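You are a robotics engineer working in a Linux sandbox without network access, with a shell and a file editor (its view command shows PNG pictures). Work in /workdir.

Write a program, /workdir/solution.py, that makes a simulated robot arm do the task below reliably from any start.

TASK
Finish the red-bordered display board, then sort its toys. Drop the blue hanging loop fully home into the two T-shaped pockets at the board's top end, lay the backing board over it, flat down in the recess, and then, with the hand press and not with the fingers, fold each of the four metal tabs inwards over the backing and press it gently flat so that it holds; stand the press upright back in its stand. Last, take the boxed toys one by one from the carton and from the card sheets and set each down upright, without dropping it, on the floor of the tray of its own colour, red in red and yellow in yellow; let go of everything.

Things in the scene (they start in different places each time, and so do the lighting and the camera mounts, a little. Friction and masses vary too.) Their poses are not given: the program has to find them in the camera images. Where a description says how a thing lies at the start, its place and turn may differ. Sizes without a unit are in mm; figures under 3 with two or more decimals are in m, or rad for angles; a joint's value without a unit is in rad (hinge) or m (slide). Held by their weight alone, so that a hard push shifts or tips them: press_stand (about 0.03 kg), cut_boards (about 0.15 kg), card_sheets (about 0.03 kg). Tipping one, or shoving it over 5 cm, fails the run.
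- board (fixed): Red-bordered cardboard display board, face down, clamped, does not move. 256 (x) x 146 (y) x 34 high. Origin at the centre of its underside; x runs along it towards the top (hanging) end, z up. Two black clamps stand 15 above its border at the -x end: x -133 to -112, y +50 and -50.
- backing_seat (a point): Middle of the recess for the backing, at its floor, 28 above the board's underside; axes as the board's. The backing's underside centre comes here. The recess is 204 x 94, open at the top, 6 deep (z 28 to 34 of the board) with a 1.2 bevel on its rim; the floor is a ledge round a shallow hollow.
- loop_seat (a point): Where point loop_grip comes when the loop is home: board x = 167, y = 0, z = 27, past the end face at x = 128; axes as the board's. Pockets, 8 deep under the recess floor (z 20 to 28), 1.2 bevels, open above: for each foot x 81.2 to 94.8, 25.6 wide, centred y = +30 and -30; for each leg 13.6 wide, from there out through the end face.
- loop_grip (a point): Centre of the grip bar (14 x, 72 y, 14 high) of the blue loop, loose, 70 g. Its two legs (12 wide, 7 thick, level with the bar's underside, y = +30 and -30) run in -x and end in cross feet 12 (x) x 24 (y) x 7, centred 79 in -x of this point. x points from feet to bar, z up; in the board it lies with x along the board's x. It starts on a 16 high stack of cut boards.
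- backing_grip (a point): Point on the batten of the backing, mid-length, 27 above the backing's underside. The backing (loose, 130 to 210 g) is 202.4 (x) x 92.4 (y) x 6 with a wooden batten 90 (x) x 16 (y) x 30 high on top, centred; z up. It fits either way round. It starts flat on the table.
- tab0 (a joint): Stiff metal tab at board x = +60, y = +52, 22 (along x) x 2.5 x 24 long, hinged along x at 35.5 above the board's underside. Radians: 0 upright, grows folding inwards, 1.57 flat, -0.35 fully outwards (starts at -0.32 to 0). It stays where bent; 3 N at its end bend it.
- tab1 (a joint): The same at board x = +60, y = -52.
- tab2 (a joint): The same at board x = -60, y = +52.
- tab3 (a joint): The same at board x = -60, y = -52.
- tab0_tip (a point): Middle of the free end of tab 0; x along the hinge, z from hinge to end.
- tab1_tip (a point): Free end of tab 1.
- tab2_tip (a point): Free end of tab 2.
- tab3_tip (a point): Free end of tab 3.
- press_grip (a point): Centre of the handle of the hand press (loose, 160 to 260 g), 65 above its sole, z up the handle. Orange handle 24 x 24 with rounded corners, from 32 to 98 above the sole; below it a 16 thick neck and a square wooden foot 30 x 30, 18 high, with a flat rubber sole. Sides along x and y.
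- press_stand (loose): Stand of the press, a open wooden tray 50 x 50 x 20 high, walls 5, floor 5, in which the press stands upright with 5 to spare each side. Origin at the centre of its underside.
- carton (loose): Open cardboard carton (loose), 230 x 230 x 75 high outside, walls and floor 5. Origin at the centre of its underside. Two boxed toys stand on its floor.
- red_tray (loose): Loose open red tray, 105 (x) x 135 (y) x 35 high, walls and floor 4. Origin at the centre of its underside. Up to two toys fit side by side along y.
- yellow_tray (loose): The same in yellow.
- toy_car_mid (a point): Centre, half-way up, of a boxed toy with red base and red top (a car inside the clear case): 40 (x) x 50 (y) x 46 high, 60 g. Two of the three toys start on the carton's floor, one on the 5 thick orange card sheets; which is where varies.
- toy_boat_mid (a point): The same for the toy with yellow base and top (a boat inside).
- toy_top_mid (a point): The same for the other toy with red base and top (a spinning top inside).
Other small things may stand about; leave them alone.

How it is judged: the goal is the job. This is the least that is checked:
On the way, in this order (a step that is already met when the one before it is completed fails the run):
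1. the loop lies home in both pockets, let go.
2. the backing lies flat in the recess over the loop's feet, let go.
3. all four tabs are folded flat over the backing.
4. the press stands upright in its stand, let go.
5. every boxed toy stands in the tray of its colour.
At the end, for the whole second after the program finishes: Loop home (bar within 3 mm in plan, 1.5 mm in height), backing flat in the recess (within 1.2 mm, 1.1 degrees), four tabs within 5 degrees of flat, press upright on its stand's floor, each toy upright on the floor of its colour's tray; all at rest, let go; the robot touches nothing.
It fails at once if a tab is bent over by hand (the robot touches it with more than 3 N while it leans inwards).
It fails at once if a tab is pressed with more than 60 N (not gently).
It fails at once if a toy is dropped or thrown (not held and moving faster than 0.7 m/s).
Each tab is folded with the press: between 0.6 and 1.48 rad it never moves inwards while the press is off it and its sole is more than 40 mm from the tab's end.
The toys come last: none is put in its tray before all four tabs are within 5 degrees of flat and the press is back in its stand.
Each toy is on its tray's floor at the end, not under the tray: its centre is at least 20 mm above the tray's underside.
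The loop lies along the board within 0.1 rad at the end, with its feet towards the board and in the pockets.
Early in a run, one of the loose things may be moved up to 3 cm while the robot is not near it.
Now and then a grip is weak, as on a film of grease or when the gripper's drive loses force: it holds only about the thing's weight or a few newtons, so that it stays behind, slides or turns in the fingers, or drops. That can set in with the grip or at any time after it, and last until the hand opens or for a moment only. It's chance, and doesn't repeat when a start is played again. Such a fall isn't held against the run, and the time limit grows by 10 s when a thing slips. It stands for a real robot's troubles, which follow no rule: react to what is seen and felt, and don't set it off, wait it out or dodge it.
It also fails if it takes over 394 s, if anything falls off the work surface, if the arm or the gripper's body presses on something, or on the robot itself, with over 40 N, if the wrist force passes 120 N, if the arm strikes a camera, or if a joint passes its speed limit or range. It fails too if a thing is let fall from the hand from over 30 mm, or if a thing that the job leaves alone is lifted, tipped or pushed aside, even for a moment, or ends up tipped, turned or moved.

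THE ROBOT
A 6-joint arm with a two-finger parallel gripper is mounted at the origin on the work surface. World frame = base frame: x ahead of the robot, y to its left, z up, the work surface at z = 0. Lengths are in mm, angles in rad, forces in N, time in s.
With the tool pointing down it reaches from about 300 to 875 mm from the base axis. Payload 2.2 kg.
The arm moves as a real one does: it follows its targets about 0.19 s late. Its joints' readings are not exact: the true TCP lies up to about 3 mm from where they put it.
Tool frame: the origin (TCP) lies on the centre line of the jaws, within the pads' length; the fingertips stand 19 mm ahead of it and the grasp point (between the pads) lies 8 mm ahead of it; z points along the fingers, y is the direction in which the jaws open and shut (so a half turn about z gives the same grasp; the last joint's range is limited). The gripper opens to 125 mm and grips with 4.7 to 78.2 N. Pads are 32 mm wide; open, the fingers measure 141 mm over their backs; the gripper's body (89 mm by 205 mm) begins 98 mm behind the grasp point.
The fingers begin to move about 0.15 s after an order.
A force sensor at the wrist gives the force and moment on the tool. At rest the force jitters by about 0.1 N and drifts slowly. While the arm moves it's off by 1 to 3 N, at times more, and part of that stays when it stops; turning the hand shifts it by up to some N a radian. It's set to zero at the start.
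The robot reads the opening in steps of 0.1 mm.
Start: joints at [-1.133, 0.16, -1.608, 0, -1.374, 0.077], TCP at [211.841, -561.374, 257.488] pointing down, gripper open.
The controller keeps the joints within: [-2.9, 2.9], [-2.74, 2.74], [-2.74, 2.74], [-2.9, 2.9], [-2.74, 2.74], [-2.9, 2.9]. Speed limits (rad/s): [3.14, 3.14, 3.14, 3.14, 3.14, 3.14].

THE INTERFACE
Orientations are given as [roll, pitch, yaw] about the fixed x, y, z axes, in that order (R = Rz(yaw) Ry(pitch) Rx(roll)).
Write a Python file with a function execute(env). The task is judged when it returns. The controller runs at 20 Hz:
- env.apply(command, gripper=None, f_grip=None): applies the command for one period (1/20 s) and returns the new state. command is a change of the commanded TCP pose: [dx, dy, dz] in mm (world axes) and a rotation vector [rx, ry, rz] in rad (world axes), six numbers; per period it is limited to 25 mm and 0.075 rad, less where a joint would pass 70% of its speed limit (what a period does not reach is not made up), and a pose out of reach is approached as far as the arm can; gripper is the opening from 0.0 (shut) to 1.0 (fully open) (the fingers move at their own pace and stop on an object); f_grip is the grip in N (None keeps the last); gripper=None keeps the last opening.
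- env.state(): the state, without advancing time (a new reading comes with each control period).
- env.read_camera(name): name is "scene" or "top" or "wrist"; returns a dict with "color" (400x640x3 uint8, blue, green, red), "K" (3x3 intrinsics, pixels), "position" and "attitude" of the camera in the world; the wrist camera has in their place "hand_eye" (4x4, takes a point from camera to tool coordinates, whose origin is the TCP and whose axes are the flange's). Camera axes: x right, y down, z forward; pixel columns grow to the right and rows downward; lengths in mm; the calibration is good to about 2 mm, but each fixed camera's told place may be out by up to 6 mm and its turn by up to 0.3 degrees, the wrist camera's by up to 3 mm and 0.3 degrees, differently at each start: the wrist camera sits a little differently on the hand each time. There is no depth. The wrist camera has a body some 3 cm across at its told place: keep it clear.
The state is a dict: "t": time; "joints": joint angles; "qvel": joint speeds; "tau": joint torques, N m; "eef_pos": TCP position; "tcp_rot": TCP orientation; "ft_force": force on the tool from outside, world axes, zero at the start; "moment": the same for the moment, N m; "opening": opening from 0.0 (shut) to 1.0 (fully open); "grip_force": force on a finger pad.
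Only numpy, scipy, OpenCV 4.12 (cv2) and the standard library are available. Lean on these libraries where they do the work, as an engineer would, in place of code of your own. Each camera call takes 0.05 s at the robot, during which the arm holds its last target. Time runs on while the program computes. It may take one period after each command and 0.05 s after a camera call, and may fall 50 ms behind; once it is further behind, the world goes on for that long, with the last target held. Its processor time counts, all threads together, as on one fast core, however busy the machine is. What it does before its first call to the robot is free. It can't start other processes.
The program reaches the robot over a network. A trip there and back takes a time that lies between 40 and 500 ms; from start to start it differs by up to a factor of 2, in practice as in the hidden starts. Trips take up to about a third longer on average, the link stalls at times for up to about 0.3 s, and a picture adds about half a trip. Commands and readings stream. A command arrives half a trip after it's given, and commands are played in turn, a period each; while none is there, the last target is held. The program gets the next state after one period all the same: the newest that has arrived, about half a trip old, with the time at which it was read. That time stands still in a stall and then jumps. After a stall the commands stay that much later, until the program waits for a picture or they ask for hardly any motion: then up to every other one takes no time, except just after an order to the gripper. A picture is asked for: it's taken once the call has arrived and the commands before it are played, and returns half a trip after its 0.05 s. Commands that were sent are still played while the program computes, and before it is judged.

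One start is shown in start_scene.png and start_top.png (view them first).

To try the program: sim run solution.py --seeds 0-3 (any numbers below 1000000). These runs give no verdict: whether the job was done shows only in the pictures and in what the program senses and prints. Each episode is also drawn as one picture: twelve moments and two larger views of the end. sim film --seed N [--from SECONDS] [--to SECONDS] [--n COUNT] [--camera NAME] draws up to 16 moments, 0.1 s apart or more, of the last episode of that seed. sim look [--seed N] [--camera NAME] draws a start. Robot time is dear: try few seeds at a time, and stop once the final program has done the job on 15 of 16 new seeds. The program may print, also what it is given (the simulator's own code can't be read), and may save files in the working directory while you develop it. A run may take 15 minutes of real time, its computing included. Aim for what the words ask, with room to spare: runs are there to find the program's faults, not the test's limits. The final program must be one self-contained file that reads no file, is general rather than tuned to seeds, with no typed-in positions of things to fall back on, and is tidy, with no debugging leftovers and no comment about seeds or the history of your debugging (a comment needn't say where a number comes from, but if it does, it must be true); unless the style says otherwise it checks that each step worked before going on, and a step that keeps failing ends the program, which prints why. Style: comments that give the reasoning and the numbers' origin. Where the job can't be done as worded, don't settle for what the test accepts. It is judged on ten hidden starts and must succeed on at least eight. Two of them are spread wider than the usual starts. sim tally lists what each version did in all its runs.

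View /workdir/start_scene.png

View /workdir/start_top.png

```bash
cd /workdir; ls -la; sim --help; sim run --help; sim look --help; sim film --help; nproc; python3 -V
```

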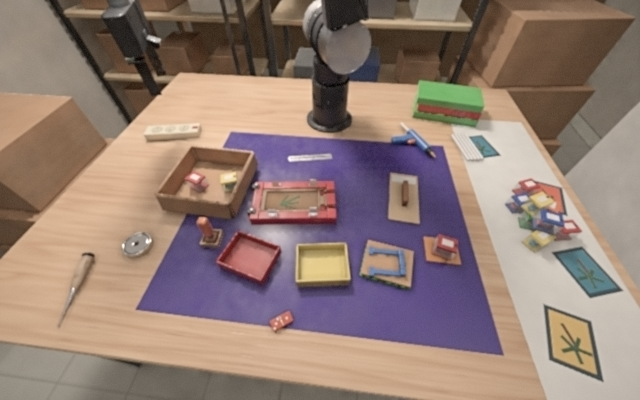

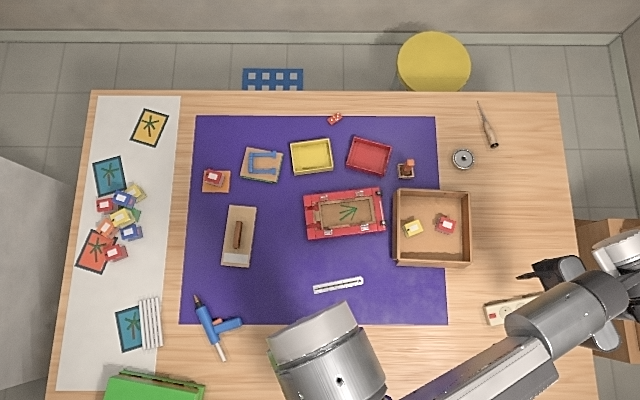

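```text
total 716
drwxr-xr-x  3 agent agent   4096 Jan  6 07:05 .
drwxr-xr-x 23 root  root    4096 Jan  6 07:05 ..
drwxr-xr-x  2 agent agent   4096 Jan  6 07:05 pics
-rw-r--r--  1 agent agent 341066 Jan  1  1970 start_scene.png
-rw-r--r--  1 agent agent 375100 Jan  1  1970 start_top.png
usage: sim [-h] {run,look,film,tally} ...

positional arguments:
  {run,look,film,tally}

options:
  -h, --help            show this help message and exit
usage: sim run [-h] [--seeds SEEDS] [--film] program

positional arguments:
  program

options:
  -h, --help     show this help message and exit
  --seeds SEEDS
  --film
usage: sim look [-h] [--seed SEED] [--camera CAMERA]

options:
  -h, --help       show this help message and exit
  --seed SEED
  --camera CAMERA
usage: sim film [-h] [--seed SEED] [--from START] [--to STOP] [--n N]
                [--camera CAMERA]

options:
  -h, --help       show this help message and exit
  --seed SEED
  --from START
  --to STOP
  --n N
  --camera CAMERA
4
Python 3.13.15
```

```bash
cd /workdir; for s in 0 1 2 3 4 5; do sim look --seed $s --camera top; done; sim look --seed 0 --camera wrist; sim look --seed 0; ls -la pics; sim tally
```

```text
picture: /workdir/pics/look_1.png
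picture: /workdir/pics/look_2.png
picture: /workdir/pics/look_3.png
picture: /workdir/pics/look_4.png
picture: /workdir/pics/look_5.png
picture: /workdir/pics/look_6.png
picture: /workdir/pics/look_7.png
picture: /workdir/pics/look_8.png
total 2920
drwxr-xr-x 2 agent agent   4096 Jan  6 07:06 .
drwxr-xr-x 3 agent agent   4096 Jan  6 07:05 ..
-rw-r--r-- 1 agent agent 380691 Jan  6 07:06 look_1.png
-rw-r--r-- 1 agent agent 381813 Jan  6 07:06 look_2.png
-rw-r--r-- 1 agent agent 381537 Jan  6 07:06 look_3.png
-rw-r--r-- 1 agent agent 377707 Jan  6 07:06 look_4.png
-rw-r--r-- 1 agent agent 380731 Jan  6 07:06 look_5.png
-rw-r--r-- 1 agent agent 386099 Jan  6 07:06 look_6.png
-rw-r--r-- 1 agent agent 336988 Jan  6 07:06 look_7.png
-rw-r--r-- 1 agent agent 338682 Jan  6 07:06 look_8.png
no runs yet
```

```bash
cd /workdir; mkdir -p dev; python3 -c "
import cv2,numpy as np
ims=[cv2.resize(cv2.imread(f'pics/look_{i}.png')[70:370,130:550],None,fx=2,fy=2,interpolation=cv2.INTER_CUBIC) for i in range(1,7)]
cv2.imwrite('dev/m.png',np.vstack([np.hstack(ims[i:i+2]) for i in (0,2,4)]))
"
```

View /workdir/dev/m.png

View /workdir/pics/look_7.png

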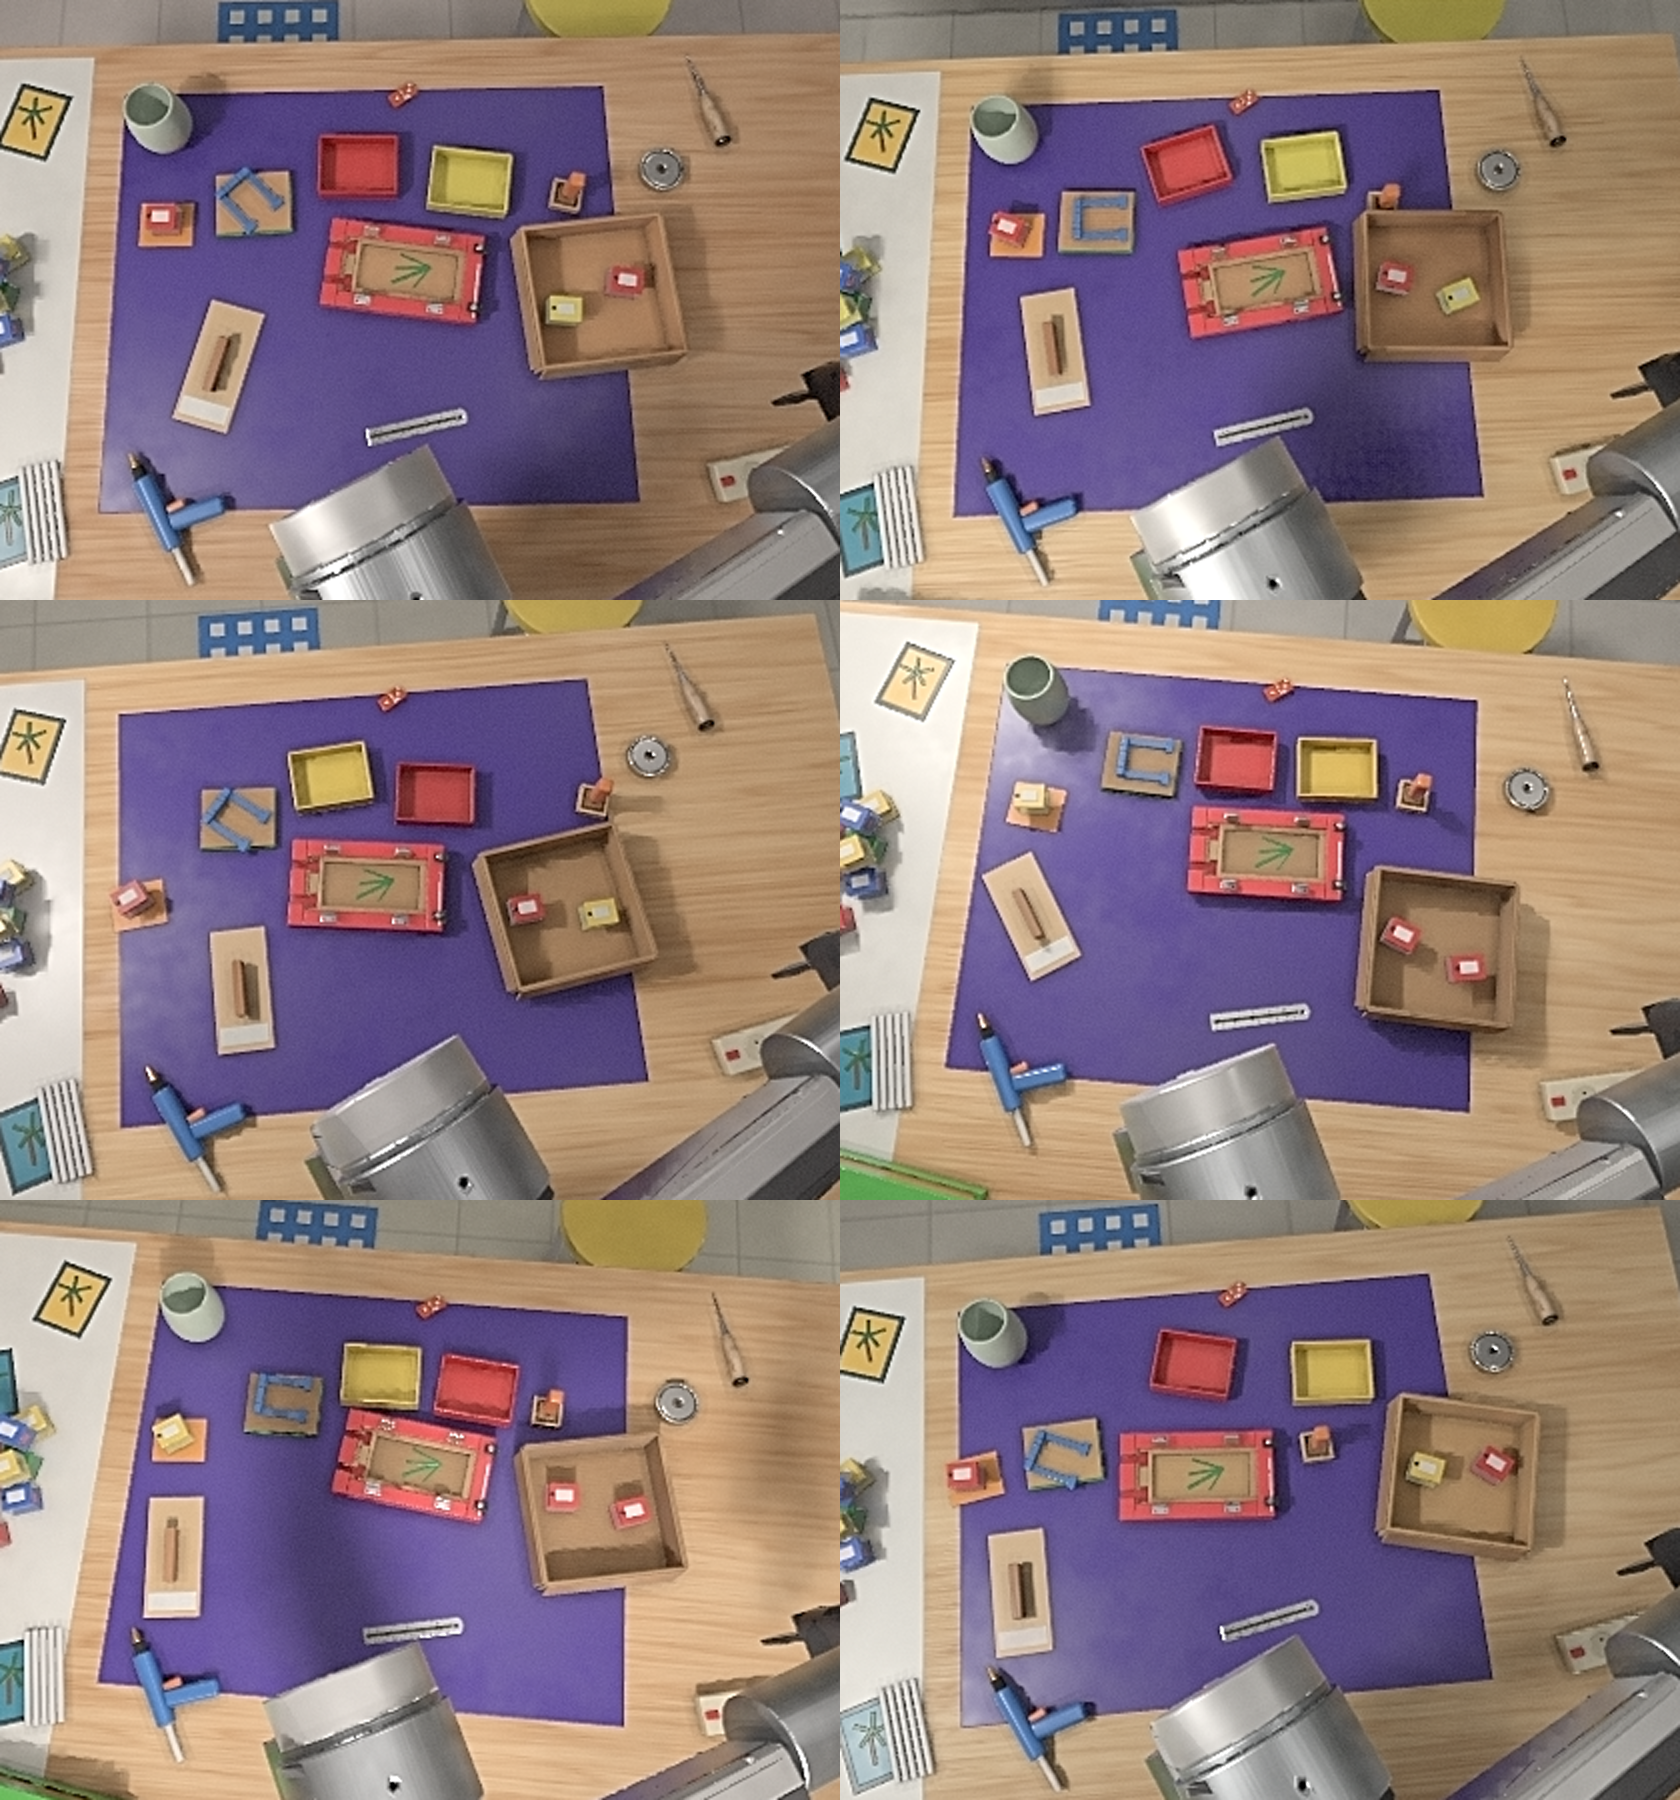

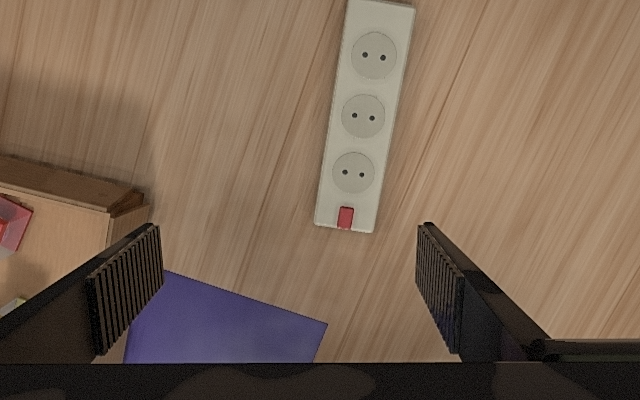

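```bash
cd /workdir; cat > dev/p0.py <<'E'
import numpy as np,pickle
def execute(env):
    np.set_printoptions(precision=3,suppress=True)
    print(env.state())
    for n in ("scene","top","wrist"):
        c=env.read_camera(n)
        print(n,{k:v for k,v in c.items() if k!='color'},env.state()['t'])
    for i in range(10):
        s=env.apply([0,0,5,0,0,0]); print(s['t'],s['eef_pos'])
    for i in range(15):
        s=env.apply([0,0,0,0,0,0]); print(s['t'],s['eef_pos'],s['ft_force'])
E
sim run dev/p0.py --seeds 0
```

```text
seed 0: ran (5.05 s)
  peaks (forces smoothed over 0.04 s; joint_speed as a share of its limit): {'wrist_N': 1.52, 'joint_speed': 0.06}
  printed:
    {'t': 0.0, 'joints': array([-1.133,  0.16 , -1.618,  0.002, -1.374,  0.077]), 'qvel': array([ 0.   ,  0.   , -0.001, -0.   , -0.001, -0.   ]), 'tau': array([  0.008, -44.079,  30.201,  -1.828,  -0.113,   0.004]), 'eef_pos': array([ 210.526, -556.403,  251.855]), 'tcp_rot': array([-3.14 ,  0.011, -1.21 ]), 'ft_force': array([0., 0., 0.]), 'moment': array([-0.   , -0.001,  0.001]), 'grip_force': 0.0, 'opening': 0.9999840051183622}
    scene {'K': array([[265.643,   0.   , 318.282],
           [  0.   , 265.643, 195.78 ],
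           [  0.   ,   0.   ,   1.   ]]), 'position': array([988.143,  61.687, 688.565]), 'attitude': array([-2.475, -0.006,  1.699])} 0.5167
    top {'K': array([[390.871,   0.   , 325.725],
           [  0.   , 390.871, 202.306],
           [  0.   ,   0.   ,   1.   ]]), 'position': array([ 224.448,   -8.792, 1298.555]), 'attitude': array([-2.911,  0.002, -1.593])} 1.275
    wrist {'K': array([[437.114,   0.   , 322.598],
           [  0.   , 437.114, 197.191],
           [  0.   ,   0.   ,   1.   ]]), 'hand_eye': array([[  -0.   ,   -0.972,   -0.233,   75.064],
           [   1.   ,    0.   ,   -0.002,   17.092],
           [   0.002,   -0.233,    0.972, -186.157],
           [   0.   ,    0.   ,    0.   ,    1.   ]])} 2.0167
    2.075 [ 210.5   -556.41   251.849]
    2.125 [ 210.5   -556.409  251.844]
    2.175 [ 210.489 -556.415  251.846]
    2.225 [ 210.493 -556.407  251.851]
    2.275 [ 210.493 -556.411  251.845]
    2.325 [ 210.497 -556.41   251.848]
    2.375 [ 210.495 -556.405  251.844]
    2.425 [ 210.494 -556.408  251.846]
    2.475 [ 210.494 -556.404  251.844]
    2.525 [ 210.495 -556.406  251.845]
    2.575 [ 210.495 -556.411  251.851] [ 0.029 -0.232 -0.229]
    2.625 [ 210.422 -556.108  252.333] [ 0.053 -0.073 -1.442]
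    2.675 [ 210.446 -556.193  254.764] [ 0.053  0.826 -2.161]
    2.725 [ 210.718 -557.365  259.514] [ 0.404  0.933 -2.366]
    2.775 [ 211.141 -558.867  265.413] [ 0.752  0.485 -1.678]
    2.825 [ 211.5   -559.952  271.332] [-0.348  0.427  0.281]
    2.8667 [ 211.685 -560.467  275.979] [-0.051 -0.772  0.317]
    2.925 [ 211.814 -560.84   282.098] [ 1.046 -0.199 -0.347]
    2.975 [ 211.847 -560.989  287.147] [ 0.202 -0.149 -0.025]
    3.025 [ 211.873 -561.093  292.153] [-0.257 -1.041  1.166]
    3.075 [ 211.893 -561.222  297.141] [-0.017  1.183  0.716]
    3.125 [ 212.022 -561.701  301.685] [-0.081  0.179  0.403]
    3.1667 [ 212.126 -562.043  304.378] [-0.502 -0.226  0.455]
    3.225 [ 212.092 -561.925  306.11 ] [-0.079 -0.584  0.731]
    3.275 [ 211.915 -561.517  306.374] [-0.076  0.105  0.24 ]
seed 0 drawn, picture: /workdir/pics/film_1_0.png
1 run
```

```bash
cd /workdir; mkdir -p dev/d; cat > dev/p1.py <<'E'
import numpy as np,pickle,os
def execute(env):
    d={n:env.read_camera(n) for n in ("top","scene")}
    k=int(abs(d['top']['position'][0])*1000)
    pickle.dump(d,open(f'/workdir/dev/d/start_{k}.pkl','wb'))
    print(k,env.state()['t'],env.state()['eef_pos'])
E
sim run dev/p1.py --seeds 0-23 | grep -A1 printed | grep -v -e printed -e '--' | tee dev/keys.txt; ls dev/d | wc -l
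```

```text
    224448 1.275 [ 210.48924568 -556.41247966  251.84484482]
    206942 0.9417 [ 210.49385436 -556.40710255  251.83978553]
    218371 1.025 [ 210.48944849 -556.41074607  251.83963826]
    231401 0.75 [ 210.49469675 -556.41251591  251.8524091 ]
    207998 0.8583 [ 210.49588725 -556.40771408  251.85534709]
    216895 0.8083 [ 210.49147232 -556.40346267  251.8393178 ]
    244062 0.9667 [ 210.49605143 -556.41631573  251.85225379]
    203738 0.9333 [ 210.49944975 -556.40805971  251.84570418]
    238895 0.9667 [ 210.49164535 -556.4101514   251.84099059]
    217308 1.1083 [ 210.49747051 -556.41408355  251.85021165]
    243749 0.75 [ 210.49121834 -556.41468569  251.85620882]
    213903 0.7333 [ 210.4940411  -556.40978183  251.85289258]
    226530 0.875 [ 210.50055161 -556.40576529  251.84352449]
    241229 0.925 [ 210.49972582 -556.40912776  251.84891024]
    238097 0.8 [ 210.49362396 -556.39885344  251.83928829]
    214361 0.875 [ 210.48970078 -556.40717815  251.84015791]
    217852 0.9 [ 210.49957489 -556.41062265  251.83937766]
    244954 0.9833 [ 210.49611004 -556.41119844  251.84957424]
    227597 0.9 [ 210.49814732 -556.41027403  251.84719778]
    240515 1.0417 [ 210.49314606 -556.4117674   251.84853888]
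    239316 0.85 [ 210.48982794 -556.40573135  251.83867622]
    238781 0.75 [ 210.4926536  -556.40779556  251.85618527]
    211444 1.0083 [ 210.49049087 -556.4052763   251.84324702]
    229688 1.125 [ 210.50251517 -556.42071768  251.87250713]
24
```

```bash
cd /workdir; cat > dev/ortho.py <<'E'
import numpy as np,pickle,cv2,os
from scipy.spatial.transform import Rotation as Ro
keys=[l.split()[0] for l in open('dev/keys.txt')]
for i,k in enumerate(keys):
    if os.path.exists(f'dev/d/start_{k}.pkl'): os.rename(f'dev/d/start_{k}.pkl',f'dev/d/s{i}.pkl')
def ortho(c,z,res=1.5):
    R=Ro.from_euler('xyz',c['attitude']).as_matrix();p=c['position']
    # col -> -y, row -> -x
    A=np.array([[0,-res,900],[-res,0,600],[0,0,z]])-np.outer(p,[0,0,1])
    H=c['K']@R.T@A
    return cv2.warpPerspective(c['color'],H,(int(1200/res),int(700/res)),flags=cv2.INTER_CUBIC|cv2.WARP_INVERSE_MAP)
for j in range(2):
    ims=[ortho(pickle.load(open(f'dev/d/s{i}.pkl','rb'))['top'],20,1.8) for i in range(12*j,12*j+12)]
    for i,m in enumerate(ims): cv2.putText(m,str(12*j+i),(5,25),0,0.8,(0,0,0),2)
    cv2.imwrite(f'dev/m{j}.png',np.vstack([np.hstack(ims[i:i+3]) for i in (0,3,6,9)]))
cv2.imwrite('dev/m.png',ortho(pickle.load(open(f'dev/d/s0.pkl','rb'))['top'],20,1))
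E
python3 dev/ortho.py
```

View /workdir/dev/m0.png

View /workdir/dev/m1.png

View /workdir/dev/m.png

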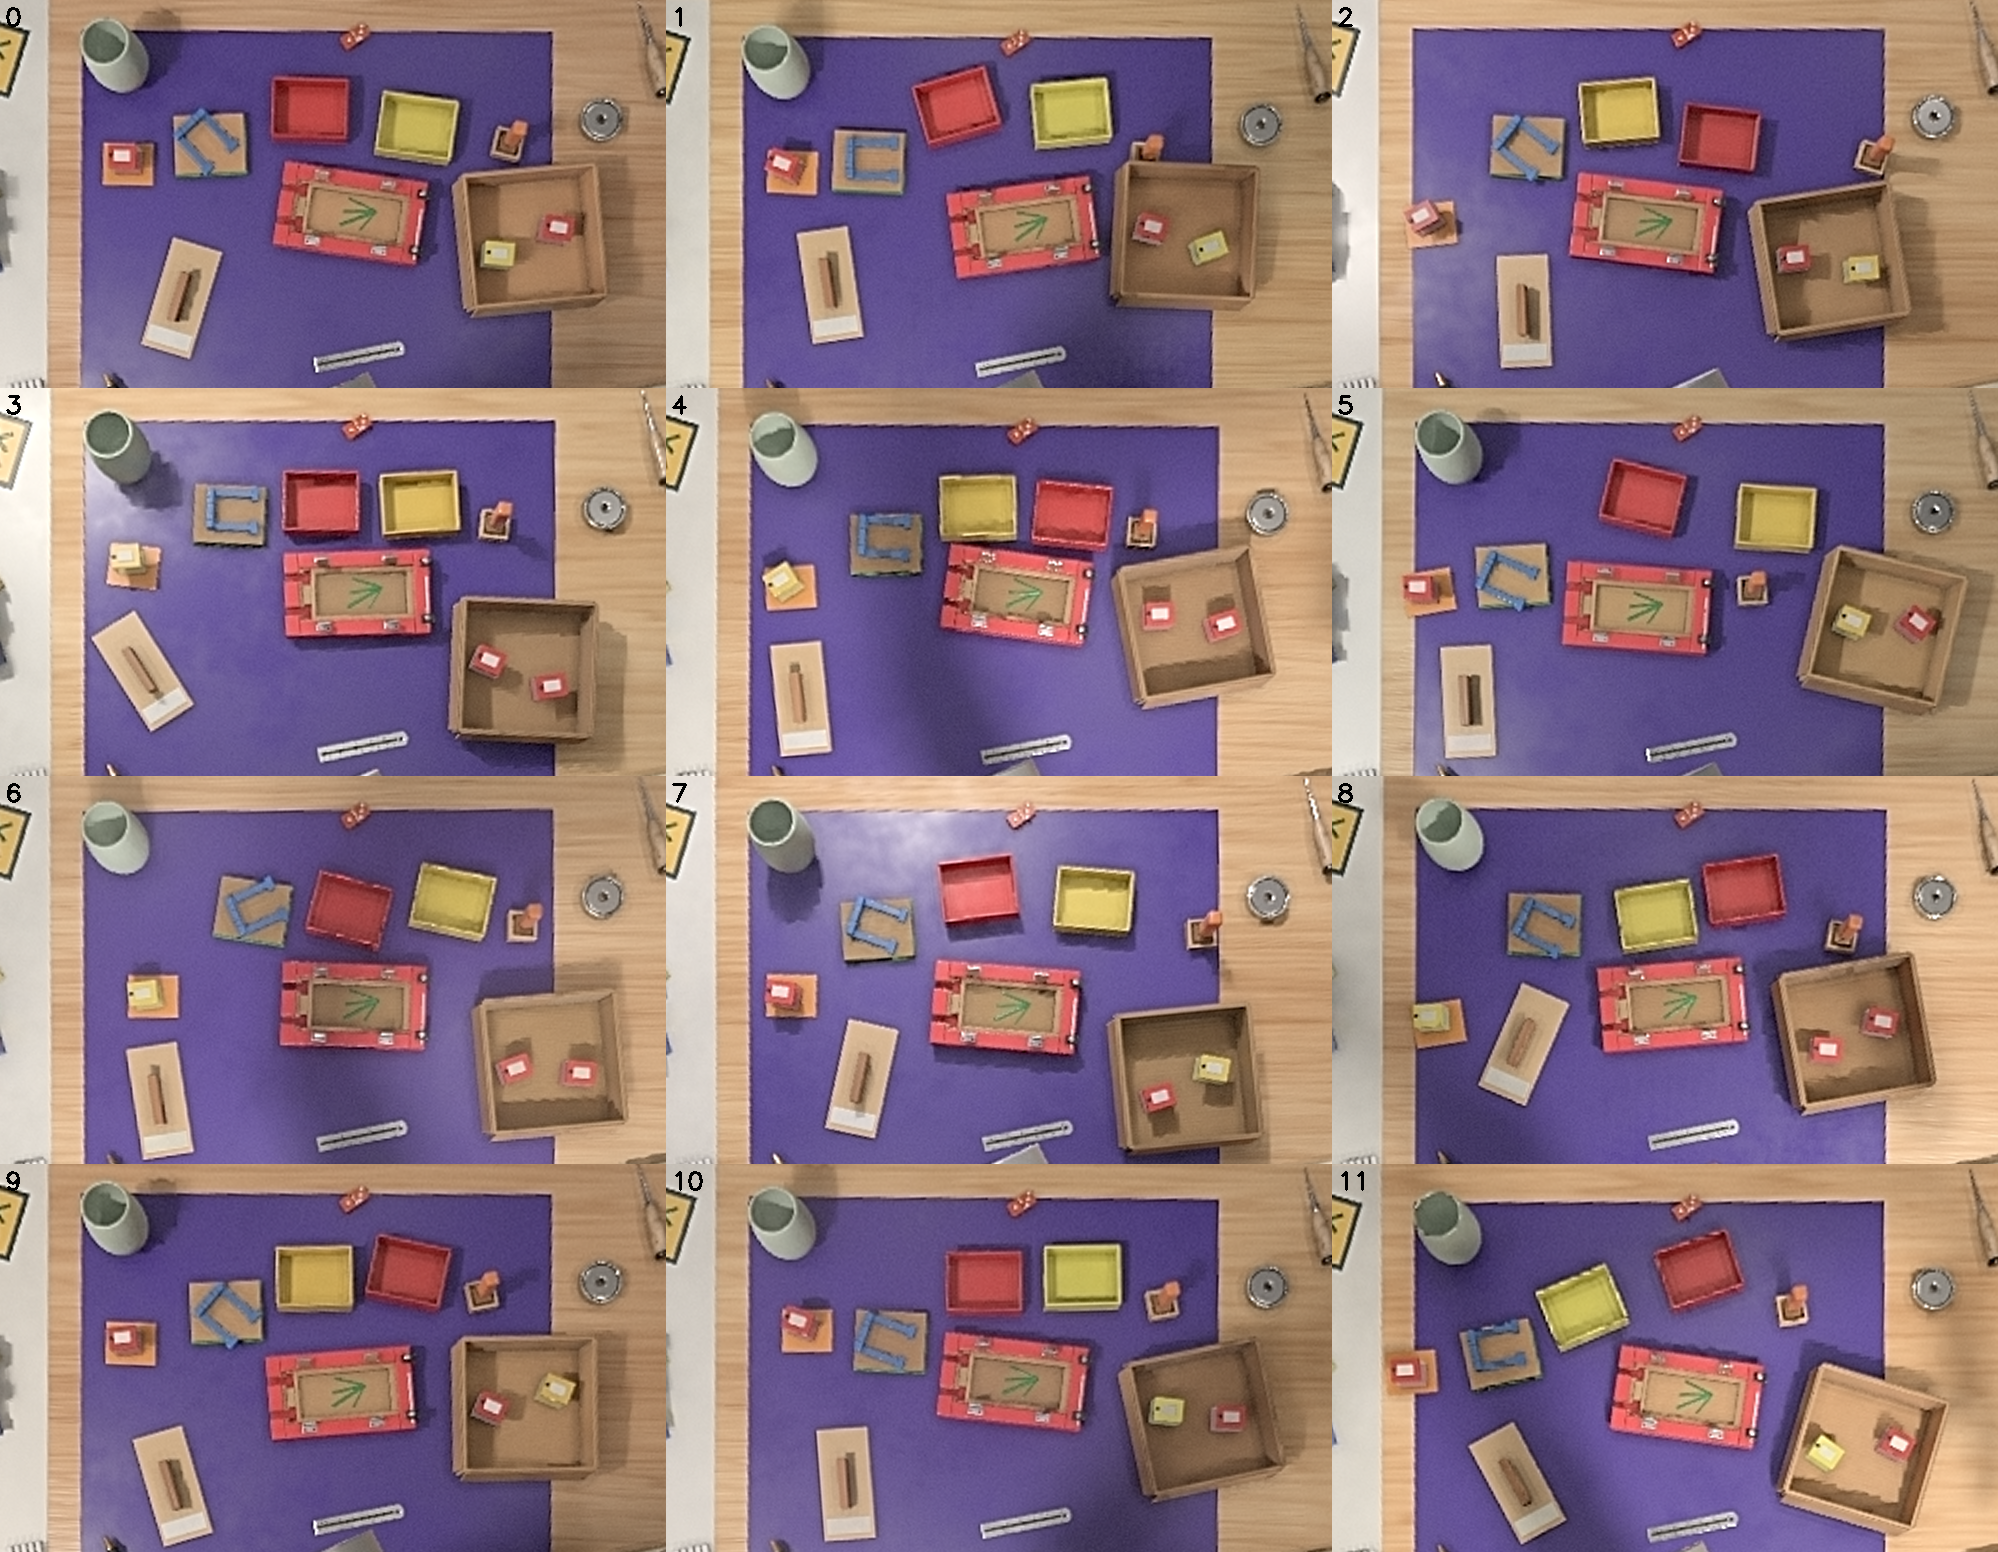

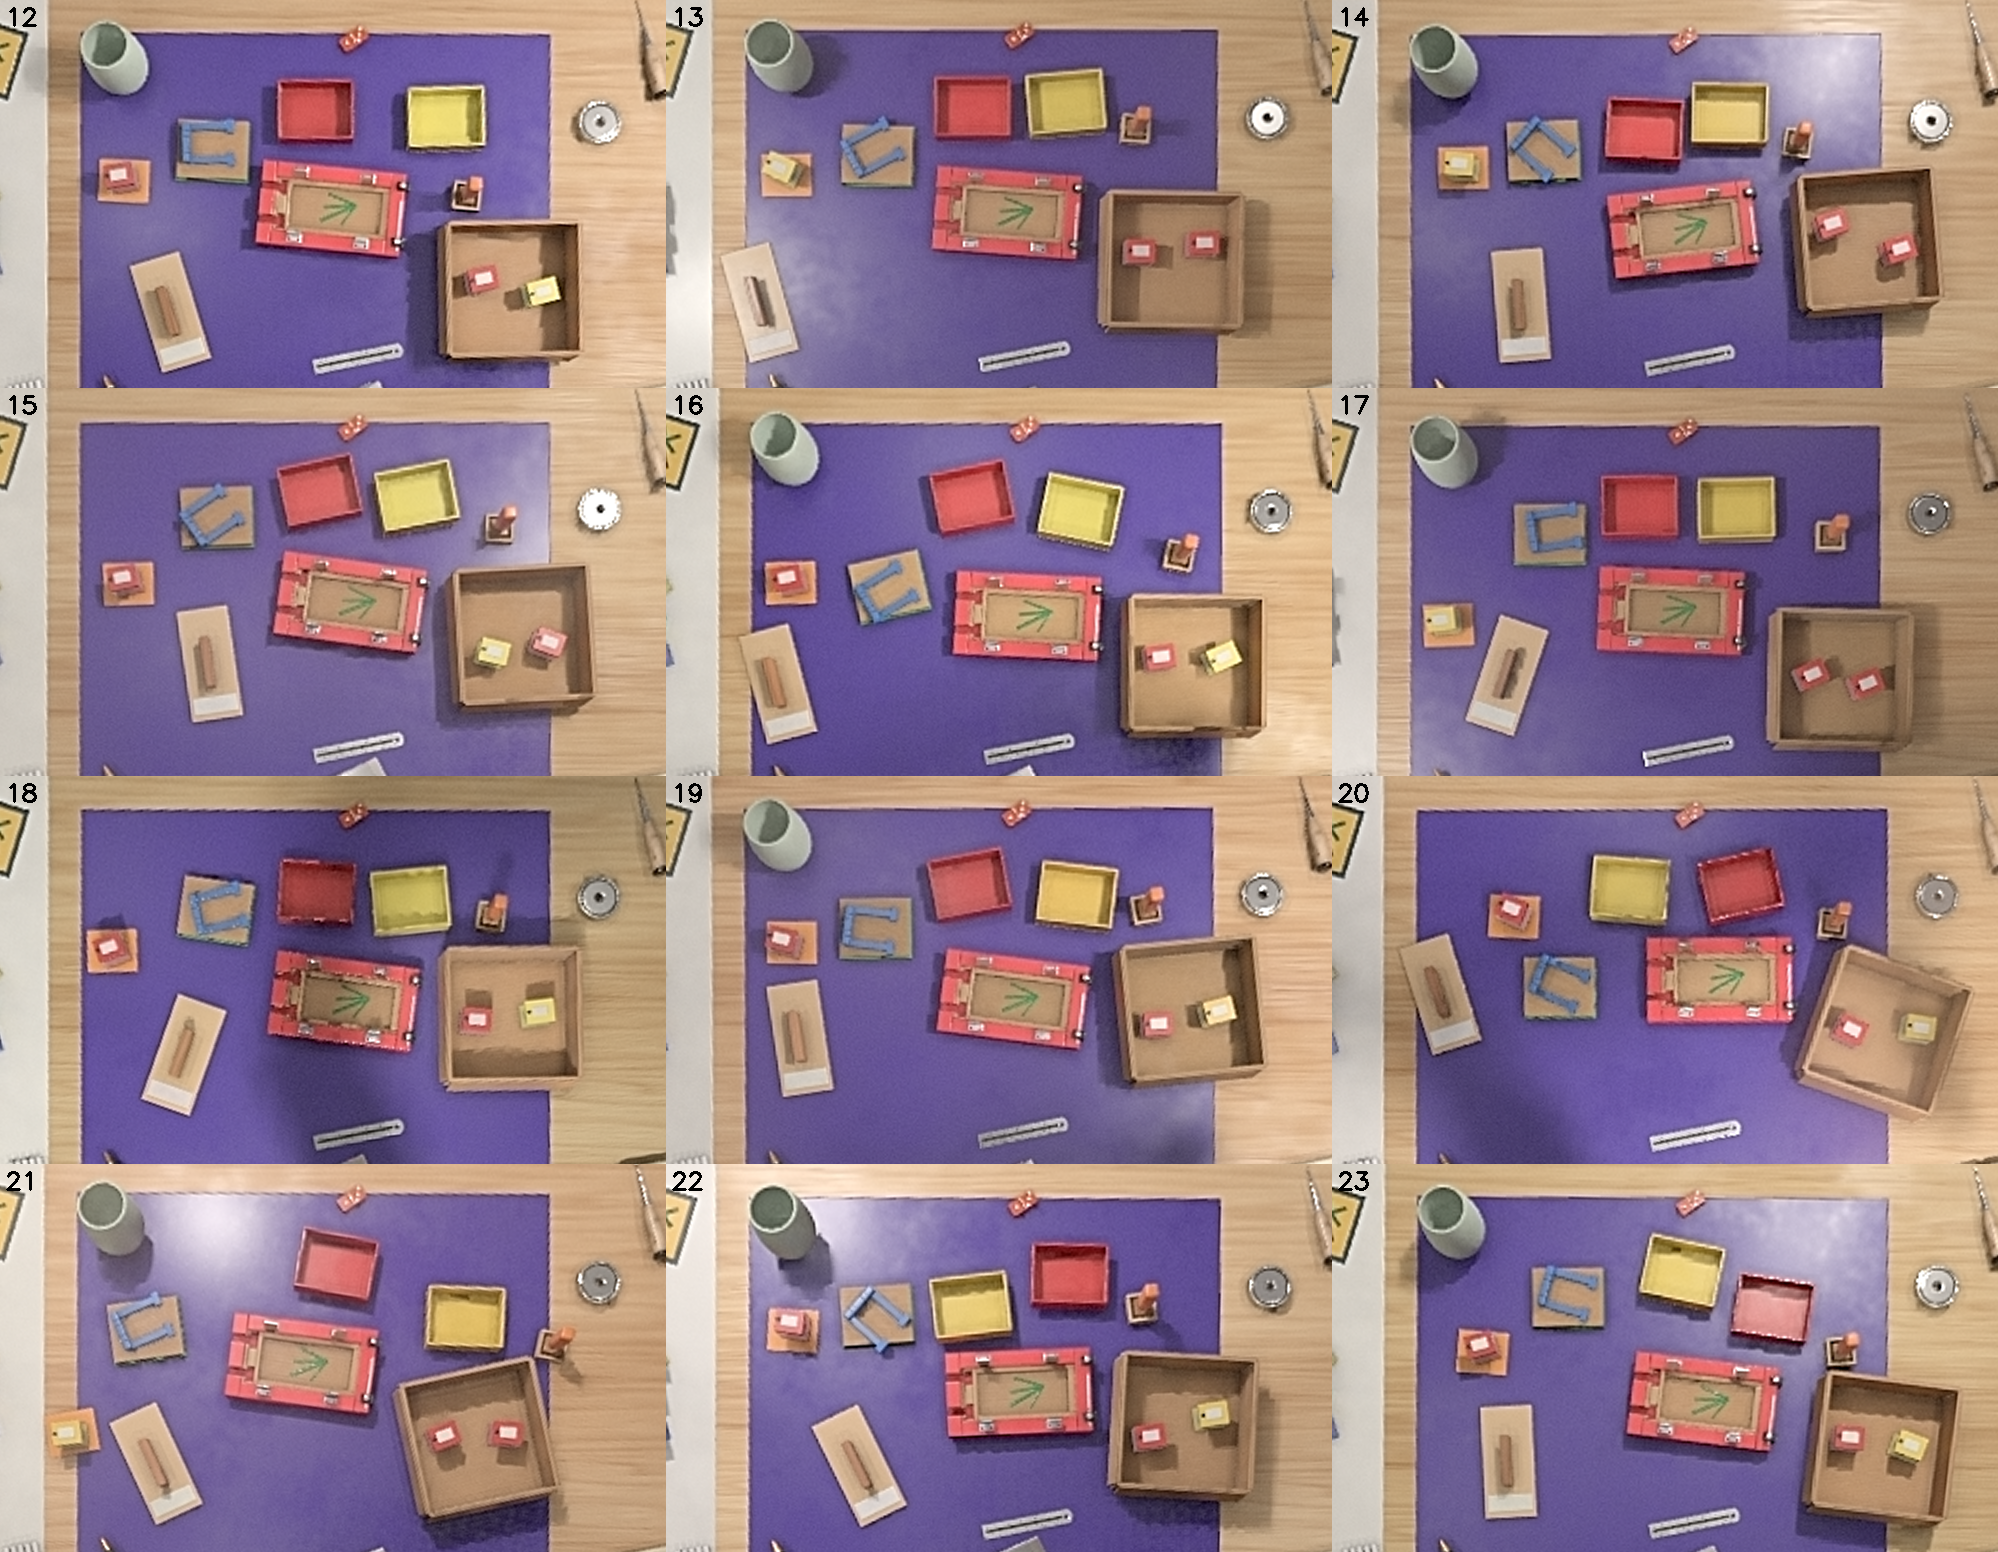

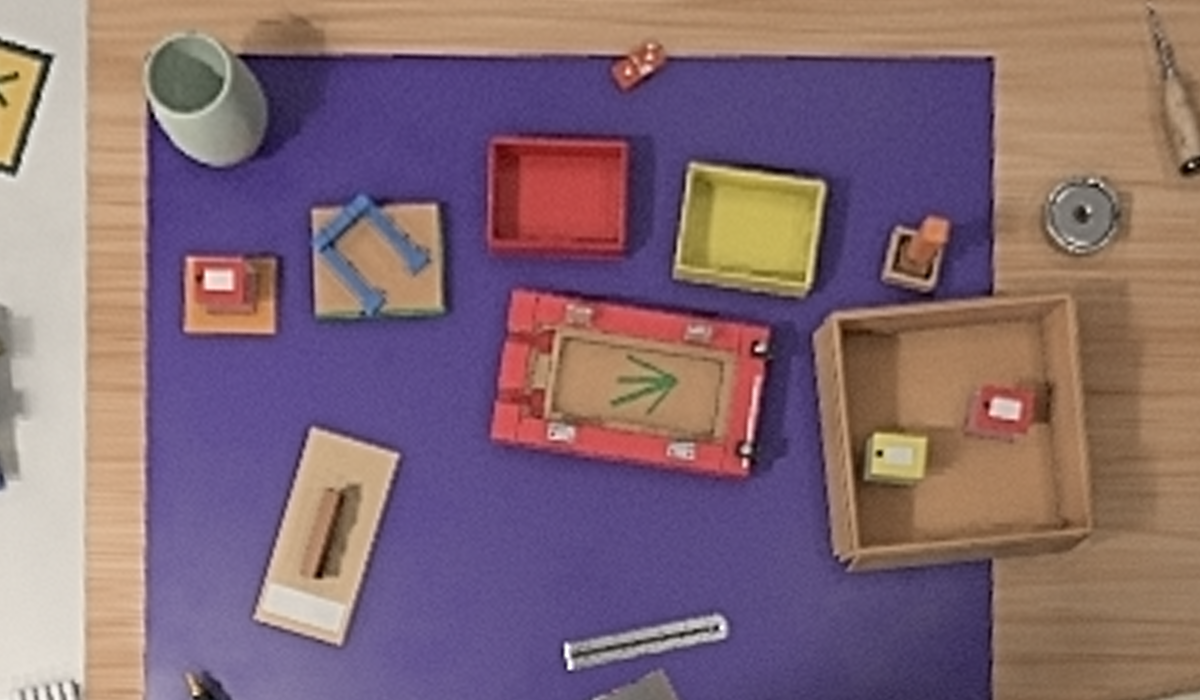

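```bash
cd /workdir; cat > dev/lib0.py <<'E'
import numpy as np,pickle
from scipy.spatial.transform import Rotation as Ro
def down(yaw): return Ro.from_euler('xyz',[np.pi,0,yaw])
class A:
    def __init__(s,env):
        s.env=env; s.p=np.array([211.841,-561.374,257.488]); s.R=down(-1.21); s.log=[]; s.pics=[]; s.s=env.state()
    def step(s,p=None,R=None,**k):
        p=s.p if p is None else p; R=s.R if R is None else R
        s.s=s.env.apply(np.r_[p-s.p,(R*s.R.inv()).as_rotvec()],**k); s.p=np.array(p,float); s.R=R
        s.log.append((s.p,s.R.as_euler('xyz'),s.s))
    def wait(s,t,**k):
        for i in range(int(t*20)): s.step(**k)
    def move(s,p,yaw=None,v=250,w=0.9):
        p=np.array(p,float); p0=s.p.copy(); R0=s.R; rv=(down(yaw)*R0.inv()).as_rotvec() if yaw is not None else np.zeros(3)
        n=int(max(np.linalg.norm(p-p0)/v,np.linalg.norm(rv)/w,0.3)*1.5*20)+1
        for i in range(1,n+1):
            u=i/n; u=u*u*(3-2*u); s.step(p0+u*(p-p0),Ro.from_rotvec(u*rv)*R0)
    def pic(s,tag,name='wrist'):
        c=s.env.read_camera(name); s.step(); c['state']=s.s; c['tag']=tag; s.pics.append(c)
        print(tag,round(s.s['t'],2),np.round(s.s['eef_pos']-s.p,2),np.round((Ro.from_euler('xyz',s.s['tcp_rot'])*s.R.inv()).as_rotvec(),4),np.round(s.s['ft_force'],1))
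    def save(s,f): pickle.dump((s.log,s.pics),open(f,'wb'))
E
cat dev/lib0.py > dev/p2.py; cat >> dev/p2.py <<'E'
def execute(env):
    a=A(env)
    def view(tag,xy,z,yaw,off=30):
        a.move([xy[0]-off*np.cos(yaw),xy[1]-off*np.sin(yaw),z],yaw); a.wait(1.2); a.pic(tag)
    view('carton',(470,-350),170,0)
    view('press',(640,-312),160,0)
    view('ytray',(672,-150),130,0)
    view('rtray',(705,42),130,0)
    view('board0',(517,-32),130,-0.15)
    view('board0h',(517,-32),220,-0.15)
    view('board90',(517,-32),130,1.42)
    view('board-90',(517,-32),130,-1.5)
    view('boardend',(530,70),90,-0.15)
    view('loop',(650,235),100,-0.7)
    view('toy',(615,372),120,0)
    view('backing',(365,273),130,-0.3)
    a.save('/workdir/dev/d/p2.pkl')
E
sim run dev/p2.py --seeds 0; python3 -c "
import pickle,cv2,numpy as np
l,p=pickle.load(open('dev/d/p2.pkl','rb'))
ims=[c['color'] for c in p]
cv2.imwrite('dev/m.png',np.vstack([np.hstack(ims[i:i+3]) for i in (0,3,6,9)]))
"; python3 -c "import matplotlib"
```

View /workdir/dev/m.png

```text
seed 0: ran (46.89 s)
  peaks (forces smoothed over 0.04 s; joint_speed as a share of its limit): {'wrist_N': 2.17, 'joint_speed': 0.3}
  printed:
    carton 3.83 [-0.02 -0.04  0.01] [-0.0001  0.0001  0.0001] [-6.1 -2.7 -0.3]
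    press 6.88 [-0.1   0.02  0.01] [0.     0.0003 0.0001] [-6.  -2.4 -0.3]
    ytray 9.95 [-0.02  0.01  0.01] [-0.      0.0001 -0.    ] [-6.  -2.7  0.1]
    rtray 13.16 [ 0.02 -0.07  0.02] [-0.0002 -0.      0.0001] [-5.9 -2.6 -0.1]
    board0 16.42 [ 0.01 -0.01 -0.  ] [-0. -0.  0.] [-5.3 -2.1 -0.1]
    board0h 18.98 [-0.    0.04 -0.01] [ 0.0001  0.     -0.    ] [-5.5 -2.  -0.2]
    board90 23.64 [ 0.   -0.08  0.01] [-0.0002  0.      0.0001] [-4.7 -9.7  0. ]
    board-90 30.62 [ 0.07 -0.    0.01] [ 0.     -0.0002 -0.    ] [ 1.3 -0.2  0.1]
    boardend 34.92 [-0.03  0.04 -0.01] [ 0.0001  0.0001 -0.0001] [-5.1 -2.   0.1]
    loop 38.28 [-0.02  0.02 -0.04] [-0.0001  0.      0.0001] [-2.9 -0.4 -0.2]
    toy 41.49 [-0.01  0.01 -0.01] [-0.  0.  0.] [-6.  -2.4 -0.1]
    backing 45.12 [ 0.01 -0.02 -0.01] [-0. -0.  0.] [-4.8 -1.3 -0.2]
seed 0 drawn, picture: /workdir/pics/film_26_0.png
1 run
Traceback (most recent call last):
  File "<string>", line 1, in <module>
    import matplotlib
ModuleNotFoundError: No module named 'matplotlib'
```

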